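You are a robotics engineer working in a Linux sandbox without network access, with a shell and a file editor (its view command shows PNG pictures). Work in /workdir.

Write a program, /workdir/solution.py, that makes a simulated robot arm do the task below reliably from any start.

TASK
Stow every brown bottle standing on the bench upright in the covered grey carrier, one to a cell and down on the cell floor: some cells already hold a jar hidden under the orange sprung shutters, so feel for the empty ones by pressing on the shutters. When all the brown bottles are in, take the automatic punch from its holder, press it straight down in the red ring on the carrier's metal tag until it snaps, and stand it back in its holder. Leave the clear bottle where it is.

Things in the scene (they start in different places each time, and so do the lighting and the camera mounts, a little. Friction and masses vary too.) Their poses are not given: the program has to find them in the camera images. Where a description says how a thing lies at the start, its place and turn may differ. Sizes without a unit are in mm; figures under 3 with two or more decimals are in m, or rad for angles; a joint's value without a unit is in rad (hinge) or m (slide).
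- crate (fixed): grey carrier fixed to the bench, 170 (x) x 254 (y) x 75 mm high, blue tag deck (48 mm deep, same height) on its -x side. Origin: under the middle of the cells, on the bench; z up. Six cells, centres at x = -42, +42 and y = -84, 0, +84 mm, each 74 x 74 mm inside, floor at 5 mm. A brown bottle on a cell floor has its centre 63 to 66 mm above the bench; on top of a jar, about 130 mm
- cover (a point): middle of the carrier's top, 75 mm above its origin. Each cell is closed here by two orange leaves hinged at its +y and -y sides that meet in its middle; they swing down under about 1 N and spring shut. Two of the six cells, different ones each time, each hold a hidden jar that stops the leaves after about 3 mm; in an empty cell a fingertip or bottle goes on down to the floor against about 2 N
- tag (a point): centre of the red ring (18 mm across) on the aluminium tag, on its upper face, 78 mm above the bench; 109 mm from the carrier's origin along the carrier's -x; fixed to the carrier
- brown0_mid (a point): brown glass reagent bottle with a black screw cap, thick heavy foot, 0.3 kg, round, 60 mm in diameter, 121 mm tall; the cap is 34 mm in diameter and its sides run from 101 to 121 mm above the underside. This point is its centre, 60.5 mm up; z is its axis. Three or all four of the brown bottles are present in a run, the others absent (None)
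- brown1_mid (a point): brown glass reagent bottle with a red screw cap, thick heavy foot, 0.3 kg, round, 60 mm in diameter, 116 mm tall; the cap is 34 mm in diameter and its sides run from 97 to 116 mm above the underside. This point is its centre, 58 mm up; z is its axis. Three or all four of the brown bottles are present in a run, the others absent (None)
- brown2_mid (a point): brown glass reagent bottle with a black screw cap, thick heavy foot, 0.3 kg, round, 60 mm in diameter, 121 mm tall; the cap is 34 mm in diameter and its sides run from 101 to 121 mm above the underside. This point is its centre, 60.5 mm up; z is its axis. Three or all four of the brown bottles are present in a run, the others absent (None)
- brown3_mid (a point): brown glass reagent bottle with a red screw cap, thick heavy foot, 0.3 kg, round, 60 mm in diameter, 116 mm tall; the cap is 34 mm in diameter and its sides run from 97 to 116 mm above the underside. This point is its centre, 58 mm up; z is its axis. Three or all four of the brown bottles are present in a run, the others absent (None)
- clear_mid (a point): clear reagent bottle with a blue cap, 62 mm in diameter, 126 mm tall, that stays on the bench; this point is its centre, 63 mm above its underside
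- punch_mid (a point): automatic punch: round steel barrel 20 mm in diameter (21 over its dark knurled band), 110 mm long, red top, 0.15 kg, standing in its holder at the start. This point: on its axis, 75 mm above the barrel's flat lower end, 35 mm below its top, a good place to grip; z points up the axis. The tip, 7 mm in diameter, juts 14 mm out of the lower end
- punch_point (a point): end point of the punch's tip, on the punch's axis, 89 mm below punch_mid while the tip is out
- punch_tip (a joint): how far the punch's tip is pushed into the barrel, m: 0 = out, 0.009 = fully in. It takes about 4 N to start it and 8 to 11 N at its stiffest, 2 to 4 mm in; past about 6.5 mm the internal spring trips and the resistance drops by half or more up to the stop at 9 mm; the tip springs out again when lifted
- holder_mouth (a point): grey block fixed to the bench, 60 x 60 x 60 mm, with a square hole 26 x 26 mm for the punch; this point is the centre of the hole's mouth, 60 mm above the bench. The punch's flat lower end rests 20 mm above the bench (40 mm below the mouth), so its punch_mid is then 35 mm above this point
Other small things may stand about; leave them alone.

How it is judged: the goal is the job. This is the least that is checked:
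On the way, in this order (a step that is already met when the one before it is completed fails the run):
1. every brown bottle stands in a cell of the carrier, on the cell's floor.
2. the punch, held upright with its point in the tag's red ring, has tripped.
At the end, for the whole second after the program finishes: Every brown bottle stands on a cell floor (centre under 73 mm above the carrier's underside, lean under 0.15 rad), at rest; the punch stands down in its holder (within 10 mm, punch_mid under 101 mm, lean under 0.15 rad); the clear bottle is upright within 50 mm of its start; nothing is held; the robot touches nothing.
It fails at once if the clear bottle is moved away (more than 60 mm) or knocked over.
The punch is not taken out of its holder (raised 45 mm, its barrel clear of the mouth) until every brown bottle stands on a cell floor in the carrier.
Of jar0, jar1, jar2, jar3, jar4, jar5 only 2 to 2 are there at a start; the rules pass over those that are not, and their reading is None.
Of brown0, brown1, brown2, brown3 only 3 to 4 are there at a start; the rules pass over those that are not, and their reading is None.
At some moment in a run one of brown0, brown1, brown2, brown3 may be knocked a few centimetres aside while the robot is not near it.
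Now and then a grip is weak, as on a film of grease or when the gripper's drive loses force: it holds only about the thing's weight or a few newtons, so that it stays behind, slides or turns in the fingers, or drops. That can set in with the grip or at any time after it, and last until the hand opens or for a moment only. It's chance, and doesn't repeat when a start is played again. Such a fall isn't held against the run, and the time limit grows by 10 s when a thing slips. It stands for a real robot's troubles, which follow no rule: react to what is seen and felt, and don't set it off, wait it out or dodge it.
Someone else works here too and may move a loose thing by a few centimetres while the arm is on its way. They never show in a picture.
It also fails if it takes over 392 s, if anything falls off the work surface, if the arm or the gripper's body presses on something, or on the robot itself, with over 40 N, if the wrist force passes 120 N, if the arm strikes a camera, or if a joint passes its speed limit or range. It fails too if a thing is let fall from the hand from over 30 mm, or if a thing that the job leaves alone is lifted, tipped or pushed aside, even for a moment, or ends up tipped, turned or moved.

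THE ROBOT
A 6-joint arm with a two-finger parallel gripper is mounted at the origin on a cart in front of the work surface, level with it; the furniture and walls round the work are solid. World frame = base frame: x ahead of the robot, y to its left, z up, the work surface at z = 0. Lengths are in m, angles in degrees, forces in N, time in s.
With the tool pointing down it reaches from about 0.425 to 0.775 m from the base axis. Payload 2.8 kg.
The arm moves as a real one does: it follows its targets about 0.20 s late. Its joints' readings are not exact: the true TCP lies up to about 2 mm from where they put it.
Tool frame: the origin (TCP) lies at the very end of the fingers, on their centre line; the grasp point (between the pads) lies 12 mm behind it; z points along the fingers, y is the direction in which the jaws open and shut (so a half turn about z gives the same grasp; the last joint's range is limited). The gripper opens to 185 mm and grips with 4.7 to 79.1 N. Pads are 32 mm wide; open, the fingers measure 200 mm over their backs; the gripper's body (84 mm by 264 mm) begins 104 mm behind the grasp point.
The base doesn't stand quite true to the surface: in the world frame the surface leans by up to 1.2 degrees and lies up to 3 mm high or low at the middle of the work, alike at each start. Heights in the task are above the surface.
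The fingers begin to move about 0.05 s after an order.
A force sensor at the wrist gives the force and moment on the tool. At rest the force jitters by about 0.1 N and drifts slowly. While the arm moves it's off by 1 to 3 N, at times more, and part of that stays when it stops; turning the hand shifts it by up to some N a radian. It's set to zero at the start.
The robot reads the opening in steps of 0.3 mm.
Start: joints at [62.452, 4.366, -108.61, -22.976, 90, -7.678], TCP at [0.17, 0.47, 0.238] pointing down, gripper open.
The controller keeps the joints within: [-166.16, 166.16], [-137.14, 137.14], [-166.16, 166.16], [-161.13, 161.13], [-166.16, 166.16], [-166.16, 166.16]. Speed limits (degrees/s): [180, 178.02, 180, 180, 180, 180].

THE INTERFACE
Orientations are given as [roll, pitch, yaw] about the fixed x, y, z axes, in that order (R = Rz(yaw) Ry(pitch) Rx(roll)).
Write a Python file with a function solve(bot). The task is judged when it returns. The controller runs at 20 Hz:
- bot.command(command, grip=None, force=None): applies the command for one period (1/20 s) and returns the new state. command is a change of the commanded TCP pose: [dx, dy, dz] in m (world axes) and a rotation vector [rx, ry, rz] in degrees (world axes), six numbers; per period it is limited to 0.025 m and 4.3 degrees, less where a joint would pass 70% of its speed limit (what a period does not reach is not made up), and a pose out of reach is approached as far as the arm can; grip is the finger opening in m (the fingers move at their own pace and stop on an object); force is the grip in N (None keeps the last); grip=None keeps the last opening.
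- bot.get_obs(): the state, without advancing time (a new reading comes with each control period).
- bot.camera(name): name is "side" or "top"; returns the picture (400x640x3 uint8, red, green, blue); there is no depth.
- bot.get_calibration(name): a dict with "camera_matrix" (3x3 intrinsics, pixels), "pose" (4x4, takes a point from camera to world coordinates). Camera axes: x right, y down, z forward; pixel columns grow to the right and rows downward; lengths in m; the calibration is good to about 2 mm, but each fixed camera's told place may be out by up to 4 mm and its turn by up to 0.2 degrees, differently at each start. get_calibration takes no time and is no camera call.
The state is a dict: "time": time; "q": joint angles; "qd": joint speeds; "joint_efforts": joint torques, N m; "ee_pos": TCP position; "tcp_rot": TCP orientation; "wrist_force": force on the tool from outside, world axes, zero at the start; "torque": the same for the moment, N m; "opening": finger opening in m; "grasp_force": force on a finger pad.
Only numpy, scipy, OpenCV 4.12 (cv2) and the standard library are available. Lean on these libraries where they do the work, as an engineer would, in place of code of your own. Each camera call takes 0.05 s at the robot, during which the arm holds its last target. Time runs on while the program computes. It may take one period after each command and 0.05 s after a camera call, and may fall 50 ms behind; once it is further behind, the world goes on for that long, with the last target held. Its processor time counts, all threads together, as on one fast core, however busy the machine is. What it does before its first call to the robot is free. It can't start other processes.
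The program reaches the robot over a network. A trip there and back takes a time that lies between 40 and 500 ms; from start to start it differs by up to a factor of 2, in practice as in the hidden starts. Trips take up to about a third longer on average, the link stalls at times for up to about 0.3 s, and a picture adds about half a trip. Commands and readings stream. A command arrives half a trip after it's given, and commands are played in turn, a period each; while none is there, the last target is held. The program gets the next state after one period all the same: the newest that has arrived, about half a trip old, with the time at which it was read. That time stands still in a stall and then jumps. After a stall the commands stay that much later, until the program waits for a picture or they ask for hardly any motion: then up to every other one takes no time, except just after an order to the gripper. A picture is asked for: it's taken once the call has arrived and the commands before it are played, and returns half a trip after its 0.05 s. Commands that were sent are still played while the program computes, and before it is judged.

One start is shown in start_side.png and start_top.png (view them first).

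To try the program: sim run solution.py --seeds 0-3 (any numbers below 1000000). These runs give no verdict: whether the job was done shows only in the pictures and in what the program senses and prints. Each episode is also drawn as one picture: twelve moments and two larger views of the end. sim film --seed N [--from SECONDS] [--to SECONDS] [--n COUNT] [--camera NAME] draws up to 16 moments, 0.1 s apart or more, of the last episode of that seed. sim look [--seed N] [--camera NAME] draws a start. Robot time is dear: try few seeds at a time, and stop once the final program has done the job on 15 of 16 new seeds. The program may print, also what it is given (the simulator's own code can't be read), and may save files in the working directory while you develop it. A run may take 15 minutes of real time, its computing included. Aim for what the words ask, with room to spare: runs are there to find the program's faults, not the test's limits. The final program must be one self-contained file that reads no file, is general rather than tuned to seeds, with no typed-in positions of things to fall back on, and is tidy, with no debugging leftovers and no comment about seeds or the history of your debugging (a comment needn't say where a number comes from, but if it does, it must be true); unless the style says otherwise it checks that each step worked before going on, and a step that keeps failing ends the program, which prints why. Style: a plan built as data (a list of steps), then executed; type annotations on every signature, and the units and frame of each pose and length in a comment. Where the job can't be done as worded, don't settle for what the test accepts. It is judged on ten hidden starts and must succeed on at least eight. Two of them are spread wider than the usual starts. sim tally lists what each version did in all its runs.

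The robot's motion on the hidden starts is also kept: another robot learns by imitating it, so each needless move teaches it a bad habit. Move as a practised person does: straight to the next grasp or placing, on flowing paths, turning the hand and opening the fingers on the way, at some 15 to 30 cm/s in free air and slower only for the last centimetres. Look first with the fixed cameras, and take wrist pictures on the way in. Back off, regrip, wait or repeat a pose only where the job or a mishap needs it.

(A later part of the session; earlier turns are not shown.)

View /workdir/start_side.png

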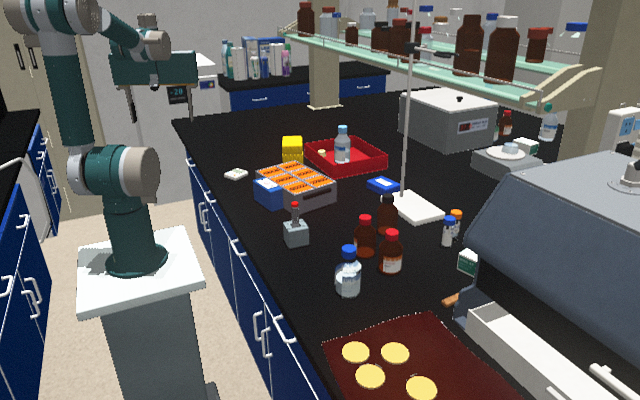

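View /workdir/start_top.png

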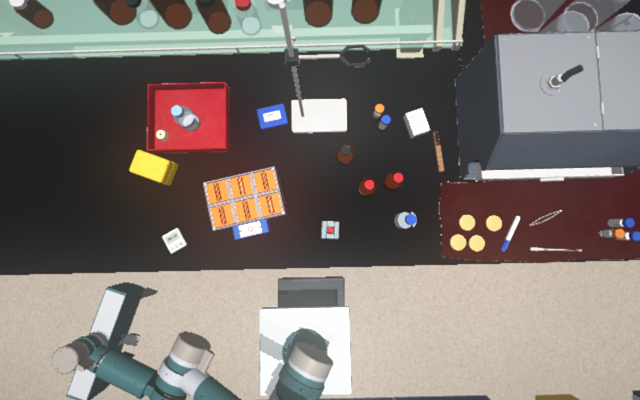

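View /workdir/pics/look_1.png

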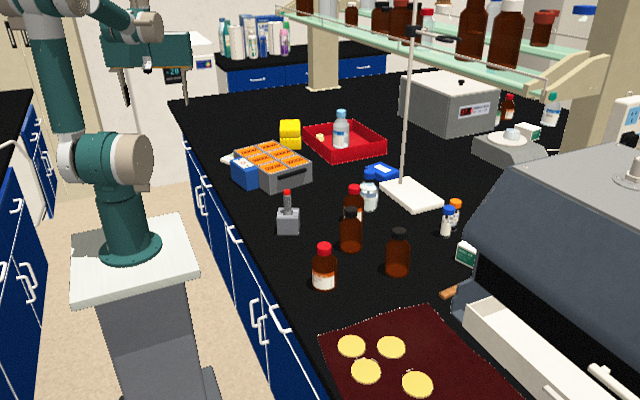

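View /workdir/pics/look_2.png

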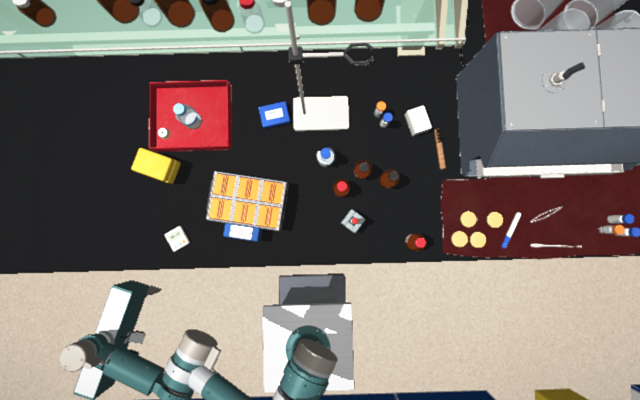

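```bash
cd /workdir; mkdir -p data dev; cat > dev/capture.py <<'E'
import numpy as np, pickle, os, glob, time
def solve(bot):
    o=bot.get_obs()
    d={'obs':o}
    for n in ('top','side'):
        d[n]=bot.camera(n); d[n+'_cal']=bot.get_calibration(n)
        print(bot.get_obs()['time'])
    d['top2']=bot.camera('top'); d['side2']=bot.camera('side')
    import hashlib
    h=hashlib.md5(d['top_cal']['pose'].tobytes() if hasattr(d['top_cal']['pose'],'tobytes') else str(d['top_cal']).encode()).hexdigest()[:6]
    pickle.dump(d,open(f'/workdir/data/cap_{h}.pkl','wb'))
    print('saved',h)
    np.set_printoptions(precision=4,suppress=True)
    print(o); print(d['top_cal'],d['side_cal'])
E
time sim run dev/capture.py --seeds 0-1; ls data pics
```

```text
seed 0: ran (2.53 s)
  peaks (forces smoothed over 0.04 s; joint_speed as a share of its limit): {'wrist_N': 0.03, 'joint_speed': 0.0}
  printed:
    0.2083
    0.5167
    saved 7b352e
    {'time': 0.0, 'q': array([  62.451 ,    4.3964, -108.657 ,  -22.9454,   90.    ,   -7.6805]), 'qd': array([ 0.0949, -0.0499, -0.1656, -0.0721, -0.1299, -0.0025]), 'joint_efforts': array([  0.1451, -27.2728,  18.1614,  -5.4488,   0.0073,   0.0141]), 'ee_pos': array([0.1697, 0.4698, 0.2377]), 'tcp_rot': array([-179.9856,    0.107 ,   70.1316]), 'wrist_force': array([0., 0., 0.]), 'torque': array([-0.0001, -0.0008,  0.0005]), 'grasp_force': 0.0, 'opening': 0.184704}
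    {'camera_matrix': array([[390.0911,   0.    , 320.2183],
           [  0.    , 390.0911, 199.7744],
           [  0.    ,   0.    ,   1.    ]]), 'pose': array([[ 0.0041, -0.9971,  0.076 ,  0.4385],
           [-0.9999, -0.0053, -0.0155, -0.0242],
           [ 0.0159, -0.0759, -0.997 ,  1.393 ],
           [ 0.    ,  0.    ,  0.    ,  1.    ]])} {'camera_matrix': array([[455.6796,   0.    , 319.6866],
           [  0.    , 455.6796, 198.9423],
           [  0.    ,   0.    ,   1.    ]]), 'pose': array([[ 0.9022, -0.2083,  0.3777,  0.0277],
           [-0.4312, -0.4129,  0.8022, -1.123 ],
           [-0.0112, -0.8866, -0.4624,  0.691 ],
           [ 0.    ,  0.    ,  0.    ,  1.    ]])}
seed 1: ran (2.79 s)
  peaks (forces smoothed over 0.04 s; joint_speed as a share of its limit): {'wrist_N': 0.03, 'joint_speed': 0.0}
  printed:
    0.2583
    0.6667
    saved c8b3f1
    {'time': 0.0, 'q': array([  62.4524,    4.3976, -108.6589,  -22.9468,   90.0004,   -7.677 ]), 'qd': array([-0.022 ,  0.0325, -0.1407, -0.0088,  0.1953,  0.145 ]), 'joint_efforts': array([  0.1528, -27.3188,  18.1788,  -5.4436,   0.0461,   0.0328]), 'ee_pos': array([0.1697, 0.4698, 0.2377]), 'tcp_rot': array([-179.985 ,    0.1088,   70.1294]), 'wrist_force': array([0., 0., 0.]), 'torque': array([0.0088, 0.0058, 0.0033]), 'grasp_force': 0.0, 'opening': 0.184704}
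    {'camera_matrix': array([[390.0911,   0.    , 320.2183],
           [  0.    , 390.0911, 199.7744],
           [  0.    ,   0.    ,   1.    ]]), 'pose': array([[-0.0194, -0.9985,  0.0513,  0.4407],
           [-0.9996,  0.0183, -0.0219, -0.0357],
           [ 0.021 , -0.0517, -0.9984,  1.3902],
           [ 0.    ,  0.    ,  0.    ,  1.    ]])} {'camera_matrix': array([[455.6796,   0.    , 319.6866],
           [  0.    , 455.6796, 198.9423],
           [  0.    ,   0.    ,   1.    ]]), 'pose': array([[ 0.9084, -0.2061,  0.3639,  0.0451],
           [-0.4182, -0.4465,  0.791 , -1.1174],
           [-0.0006, -0.8707, -0.4918,  0.7139],
           [ 0.    ,  0.    ,  0.    ,  1.    ]])}
2 run
data:
cap_7b352e.pkl
cap_c8b3f1.pkl

pics:
look_1.png
look_2.png

real	0m5.707s
user	0m0.022s
sys	0m0.004s
```

```bash
cd /workdir; sed -i '/print(o)/d; /print(bot.get_obs/d' dev/capture.py; rm data/*; sim run dev/capture.py --seeds 0-23 > dev/cap.log; python3 - <<'E'
import re,os
t=open('/workdir/dev/cap.log').read()
for s,h in re.findall(r'seed (\d+):.*?saved (\w+)',t,re.S):
    os.rename(f'/workdir/data/cap_{h}.pkl',f'/workdir/data/s{s}.pkl')
E
ls data; cat > dev/mont.py <<'E'
import pickle,cv2,numpy as np
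def L(s): return pickle.load(open(f'/workdir/data/s{s}.pkl','rb'))
for name,box in (('top',(170,110,470,290)),('side',(200,120,500,320))):
  for k in range(2):
    t=[]
    for s in range(12*k,12*k+12):
        im=L(s)[name][box[1]:box[3],box[0]:box[2],::-1]
        im=cv2.resize(im,None,fx=2,fy=2,interpolation=cv2.INTER_CUBIC); cv2.putText(im,str(s),(5,25),0,.8,(0,255,0),2); t.append(im)
    cv2.imwrite(f'/workdir/pics/m_{name}{k}.png',np.vstack([np.hstack(t[i:i+3]) for i in range(0,12,3)]))
E
python3 dev/mont.py
```

View /workdir/pics/m_top0.png

View /workdir/pics/m_side0.png

View /workdir/pics/m_top1.png

View /workdir/pics/m_side1.png

```text
s0.pkl
s1.pkl
s10.pkl
s11.pkl
s12.pkl
s13.pkl
s14.pkl
s15.pkl
s16.pkl
s17.pkl
s18.pkl
s19.pkl
s2.pkl
s20.pkl
s21.pkl
s22.pkl
s23.pkl
s3.pkl
s4.pkl
s5.pkl
s6.pkl
s7.pkl
s8.pkl
s9.pkl
```

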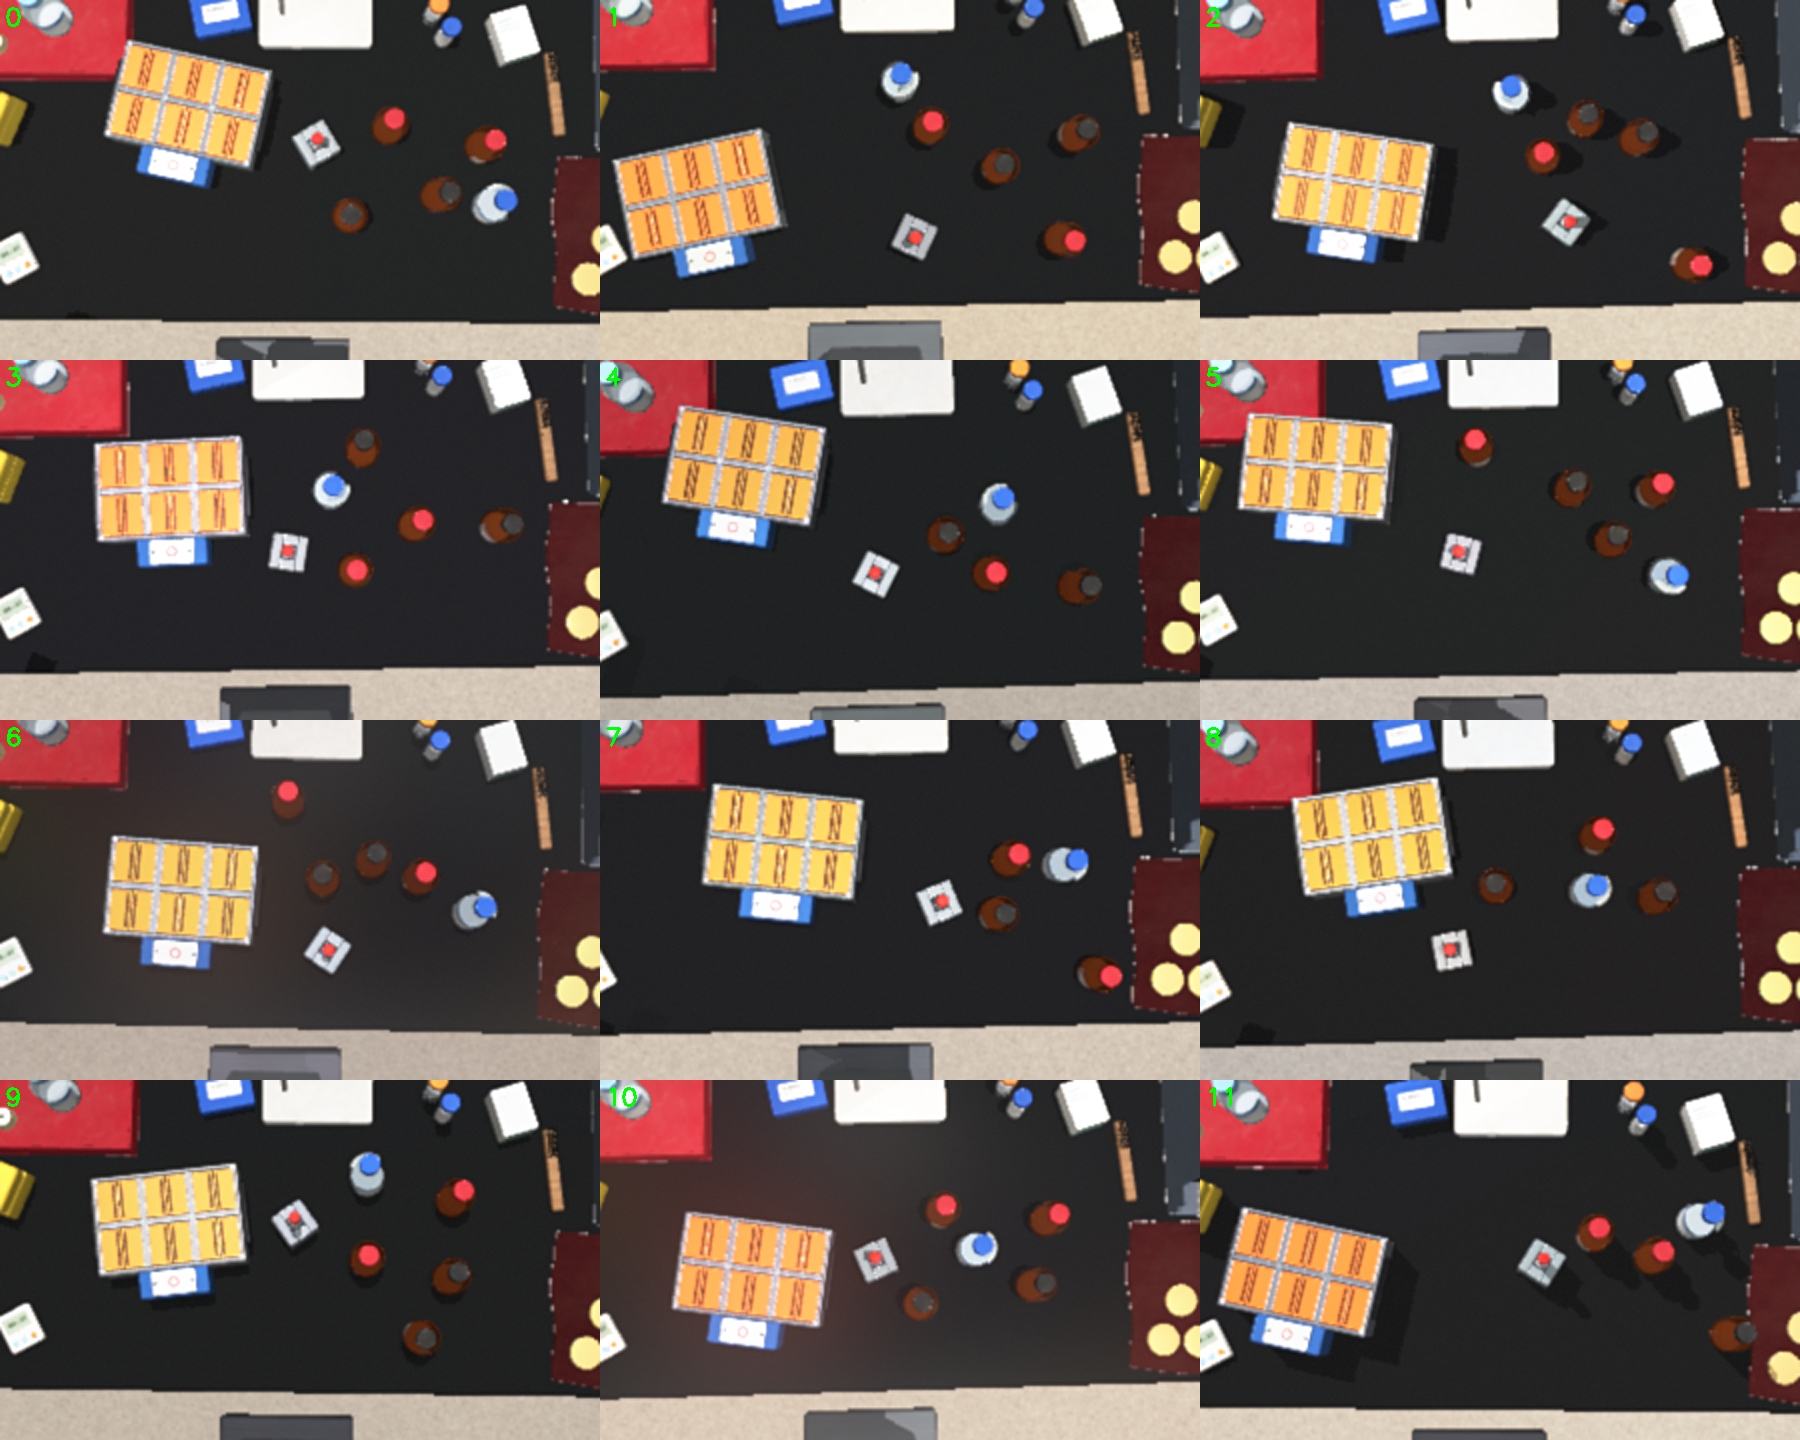

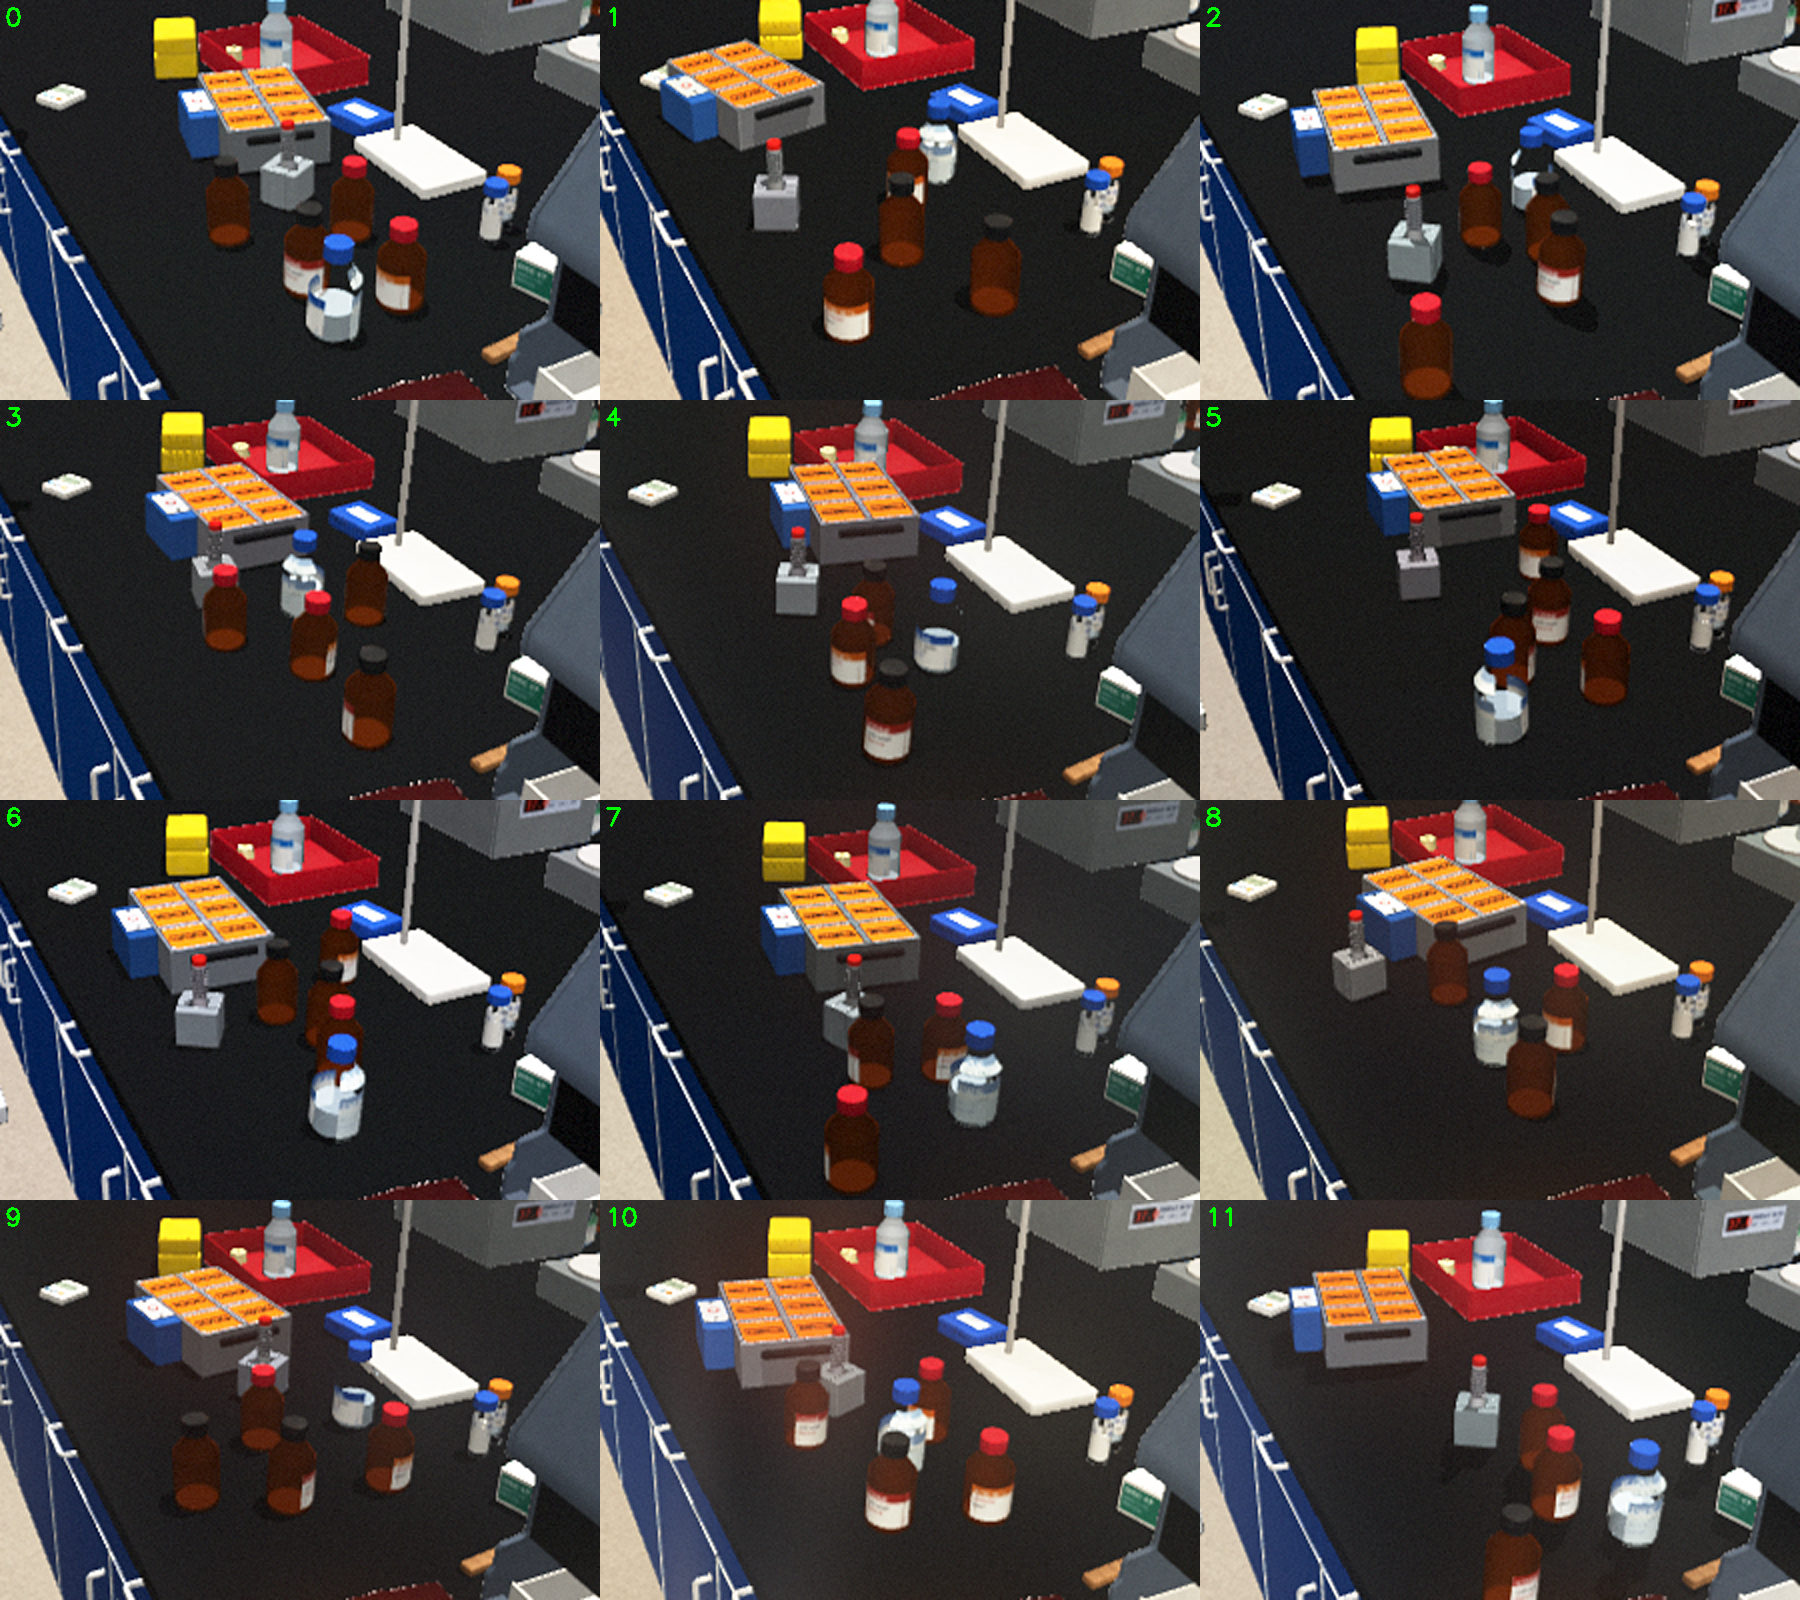

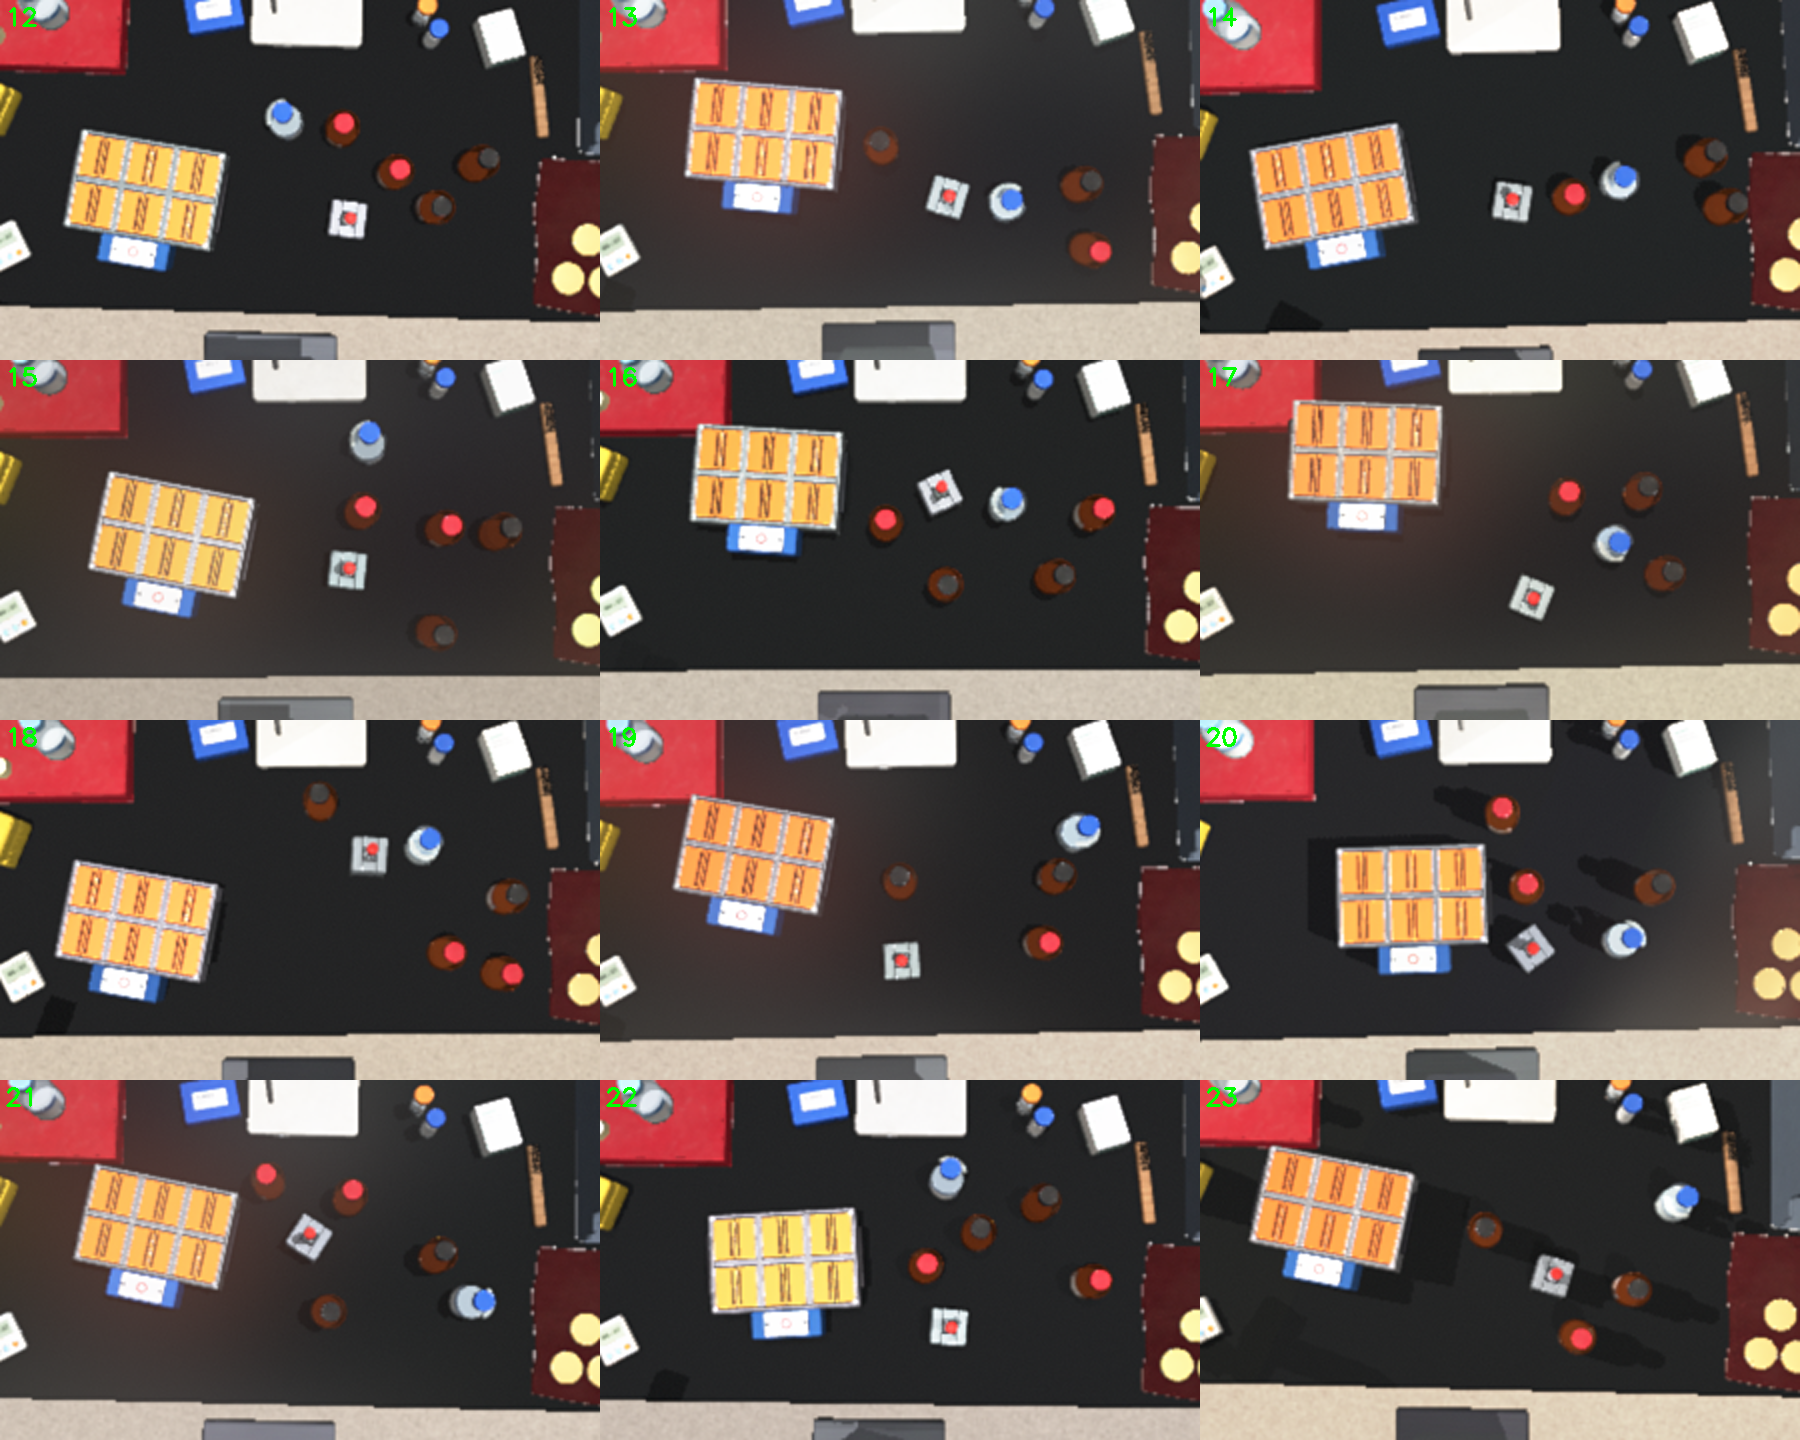

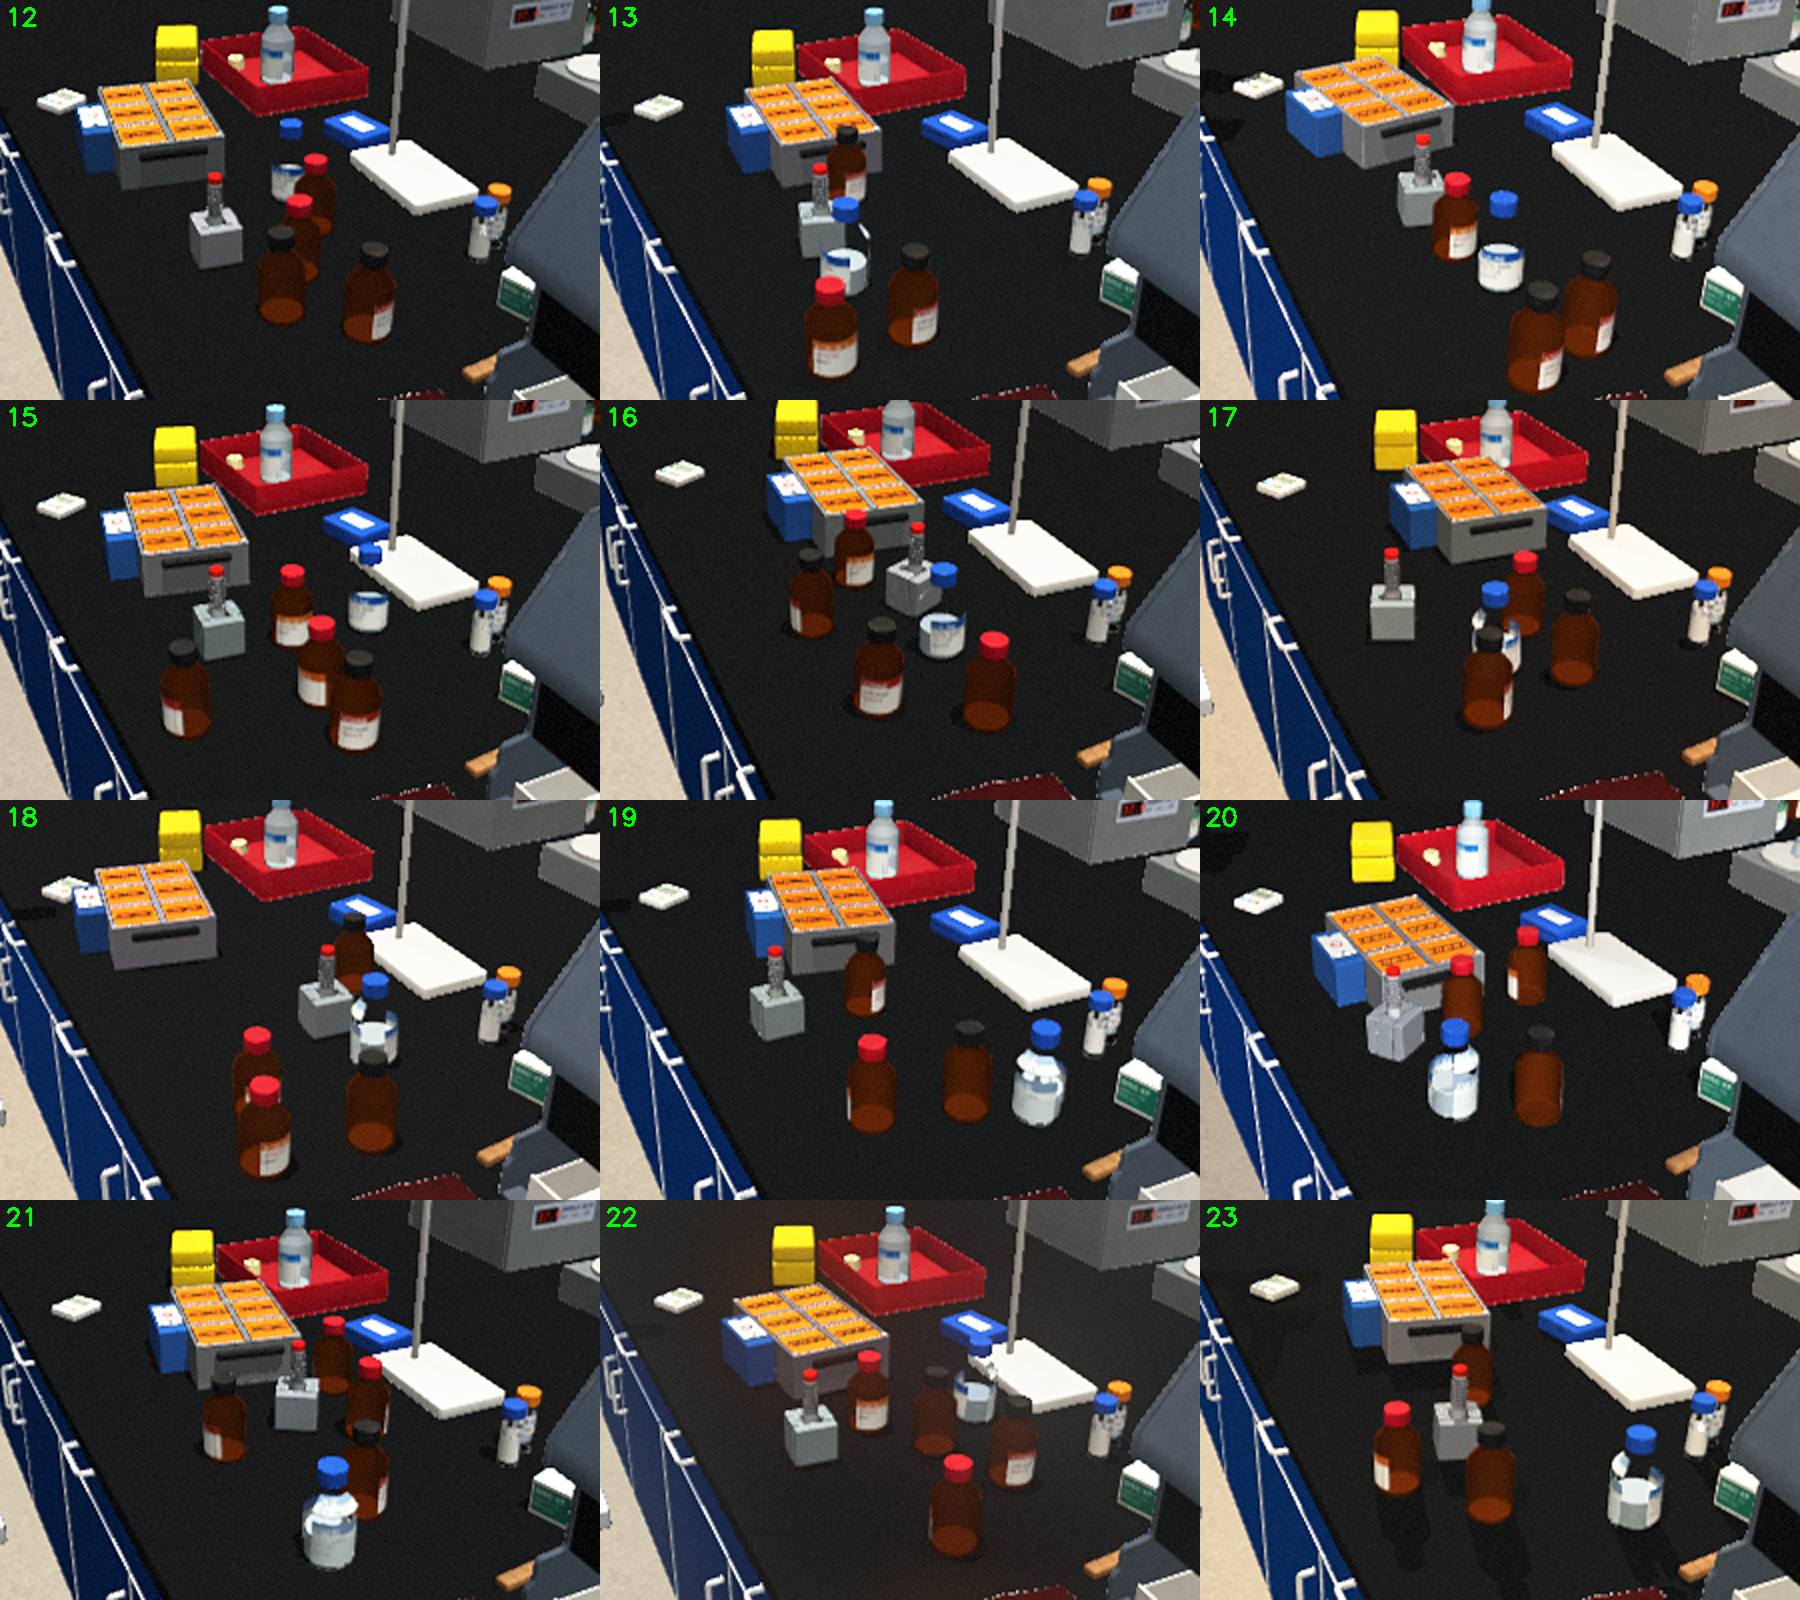

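```bash
cd /workdir; cat > dev/explore1.py <<'E'
import numpy as np, pickle
from scipy.spatial.transform import Rotation as Ro
def solve(bot):
    o=bot.get_obs(); log=[]
    pos=np.array(o['ee_pos']); R=Ro.from_euler('xyz',o['tcp_rot'],degrees=True)
    shots=[]
    def shot():
        shots.append(dict(top=bot.camera('top'),side=bot.camera('side'),obs=bot.get_obs()))
    def go(p,yaw,grip,T):
        nonlocal pos,R
        n=int(T*20); p0=pos.copy(); rv=(Ro.from_euler('xyz',[180,0,yaw],degrees=True)*R.inv()).as_rotvec(degrees=True)
        s=np.linspace(0,1,n+1); s=s*s*(3-2*s)
        for d in np.diff(s):
            pos=pos+d*(np.array(p)-p0)
            o=bot.command([*(d*(np.array(p)-p0)),*(d*rv)],grip=grip); log.append((pos.copy(),o))
        R=Ro.from_euler('xyz',[180,0,yaw],degrees=True)
        for _ in range(20): log.append((pos.copy(),bot.command([0]*6)))
    shot()
    go([.5,.2,.2],30,.07,2.2); shot()
    go([.55,-.2,.17],0,.07,2.2); shot()
    go([.55,-.2,.17],60,.07,1.5); shot()
    go([.6,.1,.2],90,.0,2); shot()
    pickle.dump(dict(log=log,shots=shots,cal={n:bot.get_calibration(n) for n in('top','side')}),open('/workdir/data/e1.pkl','wb'))
E
sim run dev/explore1.py --seeds 0; python3 - <<'E'
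import pickle,cv2,numpy as np
np.set_printoptions(precision=4,suppress=True,linewidth=200)
d=pickle.load(open('/workdir/data/e1.pkl','rb'))
def proj(c,p):
    T=c['pose'];q=T[:3,:3].T@(p-T[:3,3]);u=c['camera_matrix']@q;return u[:2]/u[2]
rows=[]
for n in('top','side'):
  t=[]
  for s in d['shots'][1:]:
    u=proj(d['cal'][n],s['obs']['ee_pos']+[0,0,.12]); im=cv2.getRectSubPix(s[n],(160,160),tuple(np.round(u)+.5))
    t.append(cv2.resize(im[...,::-1],None,fx=3,fy=3,interpolation=cv2.INTER_CUBIC))
  rows.append(np.hstack(t))
cv2.imwrite('/workdir/pics/a.png',np.vstack(rows))
for i,(p,o) in enumerate(d['log'][:130:2]): print(2*i,round(o['time'],3),p,o['ee_pos'],o['wrist_force'],round(o['opening'],4))
E
```

View /workdir/pics/a.png

```text
seed 0: ran (16.27 s)
  peaks (forces smoothed over 0.04 s; joint_speed as a share of its limit): {'wrist_N': 0.86, 'joint_speed': 0.32}
seed 0 drawn, picture: /workdir/pics/film_27_0.png
1 run
0 0.558 [0.1702 0.4694 0.2377] [0.1697 0.4698 0.2377] [-0.1647 -0.0333  0.0609] 0.1847
2 0.683 [0.1741 0.4662 0.2372] [0.1697 0.4698 0.2377] [-0.0212 -0.0654  0.0748] 0.1847
4 0.775 [0.1815 0.4602 0.2364] [0.1697 0.4698 0.2377] [-0.0466 -0.04   -0.0278] 0.1825
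6 0.875 [0.1921 0.4515 0.2352] [0.1698 0.4698 0.2381] [-0.486   0.2603 -0.2551] 0.1672
8 0.983 [0.2055 0.4406 0.2336] [0.1726 0.4682 0.2389] [-0.77    0.3987  0.0434] 0.1473
10 1.058 [0.2213 0.4277 0.2318] [0.1766 0.4649 0.2383] [-0.6772  0.8769  0.0638] 0.1332
12 1.183 [0.2392 0.4131 0.2298] [0.1875 0.4559 0.2367] [-0.1406  0.1738 -0.0186] 0.1098
14 1.258 [0.2587 0.3971 0.2276] [0.1958 0.4492 0.2356] [-0.3577  0.2578 -0.0391] 0.0955
16 1.375 [0.2795 0.3801 0.2252] [0.2109 0.4371 0.234 ] [-0.1232  1.1791 -0.6674] 0.0749
18 1.458 [0.3013 0.3623 0.2227] [0.2238 0.4268 0.2326] [ 0.1447  0.0632 -0.5128] 0.0708
20 1.567 [0.3236 0.3441 0.2202] [0.2428 0.4113 0.2304] [-0.058   0.1833  0.0541] 0.0702
22 1.675 [0.3461 0.3257 0.2176] [0.2639 0.3942 0.2281] [ 0.5718 -0.4973 -0.0122] 0.0699
24 1.75 [0.3684 0.3075 0.215 ] [0.2794 0.3816 0.2263] [ 0.8801  0.5392 -0.2774] 0.0699
26 1.858 [0.3902 0.2897 0.2125] [0.3027 0.3627 0.2245] [ 2.0522 -1.0656 -0.5868] 0.0699
28 1.95 [0.411  0.2727 0.2102] [0.3231 0.3463 0.2238] [ 2.5969 -0.4892 -0.1373] 0.0699
30 2.067 [0.4305 0.2567 0.2079] [0.3485 0.3247 0.2204] [ 2.2134 -1.0751  0.0687] 0.0699
32 2.183 [0.4484 0.2422 0.2059] [0.3719 0.3024 0.2147] [ 1.0831 -0.8159 -0.9252] 0.0699
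34 2.275 [0.4642 0.2292 0.2041] [0.3912 0.2864 0.2123] [ 3.0921 -0.5396  0.3233] 0.0699
36 2.383 [0.4776 0.2183 0.2026] [0.4132 0.2685 0.21  ] [ 2.4275 -1.9157 -0.586 ] 0.0699
38 2.475 [0.4882 0.2097 0.2014] [0.4299 0.2546 0.208 ] [ 2.2987 -1.0772 -0.2037] 0.0699
40 2.583 [0.4956 0.2036 0.2005] [0.4481 0.2396 0.206 ] [ 2.7858 -1.5778  0.0885] 0.0699
42 2.683 [0.4995 0.2004 0.2001] [0.463  0.2273 0.2043] [ 3.0702 -1.7488 -0.586 ] 0.0699
44 2.783 [0.5 0.2 0.2] [0.4762 0.2172 0.203 ] [ 4.1571 -1.8926 -1.0629] 0.0699
46 2.875 [0.5 0.2 0.2] [0.4863 0.2101 0.2022] [ 3.7872 -2.3527 -0.0953] 0.0699
48 2.983 [0.5 0.2 0.2] [0.4941 0.2044 0.2012] [ 3.6351 -2.4736  0.0498] 0.0699
50 3.083 [0.5 0.2 0.2] [0.4977 0.2019 0.2008] [ 3.7154 -1.7129 -0.0126] 0.0699
52 3.175 [0.5 0.2 0.2] [0.499  0.2011 0.2008] [ 3.1369 -1.9507 -0.2869] 0.0699
54 3.283 [0.5 0.2 0.2] [0.4996 0.2008 0.2009] [ 3.0599 -1.8384  0.0507] 0.0699
56 3.358 [0.5 0.2 0.2] [0.4998 0.2008 0.2009] [ 3.0206 -1.8714 -0.0629] 0.0699
58 3.483 [0.5 0.2 0.2] [0.5    0.2006 0.2009] [ 2.963  -1.6997  0.0647] 0.0699
60 3.575 [0.5 0.2 0.2] [0.5001 0.2005 0.2008] [ 2.9399 -1.7375 -0.0427] 0.0699
62 3.667 [0.5 0.2 0.2] [0.5002 0.2005 0.2008] [ 3.006 -1.76  -0.088] 0.0699
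64 4.383 [0.5001 0.1994 0.2   ] [0.5002 0.2004 0.2008] [ 3.0575 -1.8163 -0.044 ] 0.0699
66 4.492 [0.5007 0.1947 0.1996] [0.5002 0.2004 0.2008] [ 2.923  -1.6716 -0.1602] 0.0699
68 4.6 [0.5018 0.1857 0.1989] [0.5002 0.2004 0.2008] [ 3.068  -1.641  -0.0507] 0.0699
70 4.7 [0.5034 0.1728 0.198 ] [0.5006 0.1996 0.2008] [ 2.7928 -1.457   0.1091] 0.0699
72 4.792 [0.5054 0.1566 0.1967] [0.5021 0.1969 0.2011] [ 2.7683 -1.3185 -0.2401] 0.0699
74 4.9 [0.5078 0.1375 0.1953] [0.5038 0.19   0.2003] [ 3.6229 -1.4771  0.2313] 0.0699
76 5.0 [0.5105 0.1159 0.1937] [0.504  0.1798 0.1987] [ 3.5368 -1.6138 -0.09  ] 0.0699
78 5.092 [0.5135 0.0922 0.1919] [0.5052 0.1671 0.1979] [ 2.8575 -1.3095 -0.7262] 0.0699
80 5.2 [0.5166 0.067  0.19  ] [0.5074 0.1487 0.1969] [ 3.43   -2.4262 -0.6121] 0.0699
82 5.267 [0.5199 0.0407 0.188 ] [0.5091 0.136  0.196 ] [ 3.9634 -2.8184  0.0288] 0.0699
84 5.4 [0.5233 0.0136 0.186 ] [0.5126 0.1082 0.194 ] [ 2.8597 -1.2575 -0.9499] 0.0699
86 5.492 [ 0.5267 -0.0136  0.184 ] [0.5154 0.0868 0.1924] [ 3.4364 -2.597   0.5908] 0.0699
88 5.592 [ 0.5301 -0.0407  0.182 ] [0.5186 0.0617 0.1914] [ 2.9819 -1.791   0.3576] 0.0699
90 5.7 [ 0.5334 -0.067   0.18  ] [0.5225 0.0333 0.1912] [ 4.0134 -2.9578  1.3674] 0.0699
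92 5.8 [ 0.5365 -0.0922  0.1781] [0.5245 0.0066 0.1881] [ 4.6226 -3.1617  0.7736] 0.0699
94 5.9 [ 0.5395 -0.1159  0.1763] [ 0.5257 -0.02    0.1839] [ 3.7437 -4.2802  0.4258] 0.0699
96 6.0 [ 0.5422 -0.1375  0.1747] [ 0.529  -0.0465  0.1819] [ 4.9798 -2.8037  0.735 ] 0.0699
98 6.075 [ 0.5446 -0.1566  0.1733] [ 0.5315 -0.0659  0.1806] [ 4.0536 -2.838   0.4199] 0.0699
100 6.2 [ 0.5466 -0.1728  0.172 ] [ 0.5354 -0.0969  0.1783] [ 3.9279 -3.9083  0.3528] 0.0699
102 6.292 [ 0.5482 -0.1857  0.1711] [ 0.5383 -0.118   0.177 ] [ 3.3334 -4.9382  0.5308] 0.0699
104 6.4 [ 0.5493 -0.1947  0.1704] [ 0.5417 -0.141   0.176 ] [ 4.0074 -4.215  -0.5452] 0.0699
106 6.483 [ 0.5499 -0.1994  0.17  ] [ 0.544  -0.1566  0.1751] [ 3.5535 -4.8281  0.0142] 0.0699
108 6.6 [ 0.55 -0.2   0.17] [ 0.5466 -0.1746  0.1735] [ 4.06   -5.0849 -0.1524] 0.0699
110 6.7 [ 0.55 -0.2   0.17] [ 0.5483 -0.1861  0.1722] [ 5.2715 -4.8973  0.4049] 0.0699
112 6.8 [ 0.55 -0.2   0.17] [ 0.5494 -0.1937  0.1713] [ 4.2157 -5.0167 -0.1024] 0.0699
114 6.9 [ 0.55 -0.2   0.17] [ 0.5499 -0.1973  0.171 ] [ 4.1219 -4.6844  0.6056] 0.0699
116 7.0 [ 0.55 -0.2   0.17] [ 0.5501 -0.1985  0.1709] [ 4.2256 -4.1995  0.0816] 0.0699
118 7.092 [ 0.55 -0.2   0.17] [ 0.5502 -0.1989  0.1709] [ 4.1319 -4.1705  0.0101] 0.0699
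120 7.2 [ 0.55 -0.2   0.17] [ 0.5503 -0.1991  0.1709] [ 4.2973 -4.1321 -0.0032] 0.0699
122 7.292 [ 0.55 -0.2   0.17] [ 0.5503 -0.1992  0.1709] [ 4.2021 -4.0322 -0.0951] 0.0699
124 7.383 [ 0.55 -0.2   0.17] [ 0.5503 -0.1993  0.1708] [ 4.3948 -4.4099  0.0494] 0.0699
126 7.492 [ 0.55 -0.2   0.17] [ 0.5503 -0.1994  0.1708] [ 4.3538 -4.2754  0.0373] 0.0699
128 8.217 [ 0.55 -0.2   0.17] [ 0.5502 -0.1995  0.1707] [ 4.4057 -4.294   0.0336] 0.0699
```

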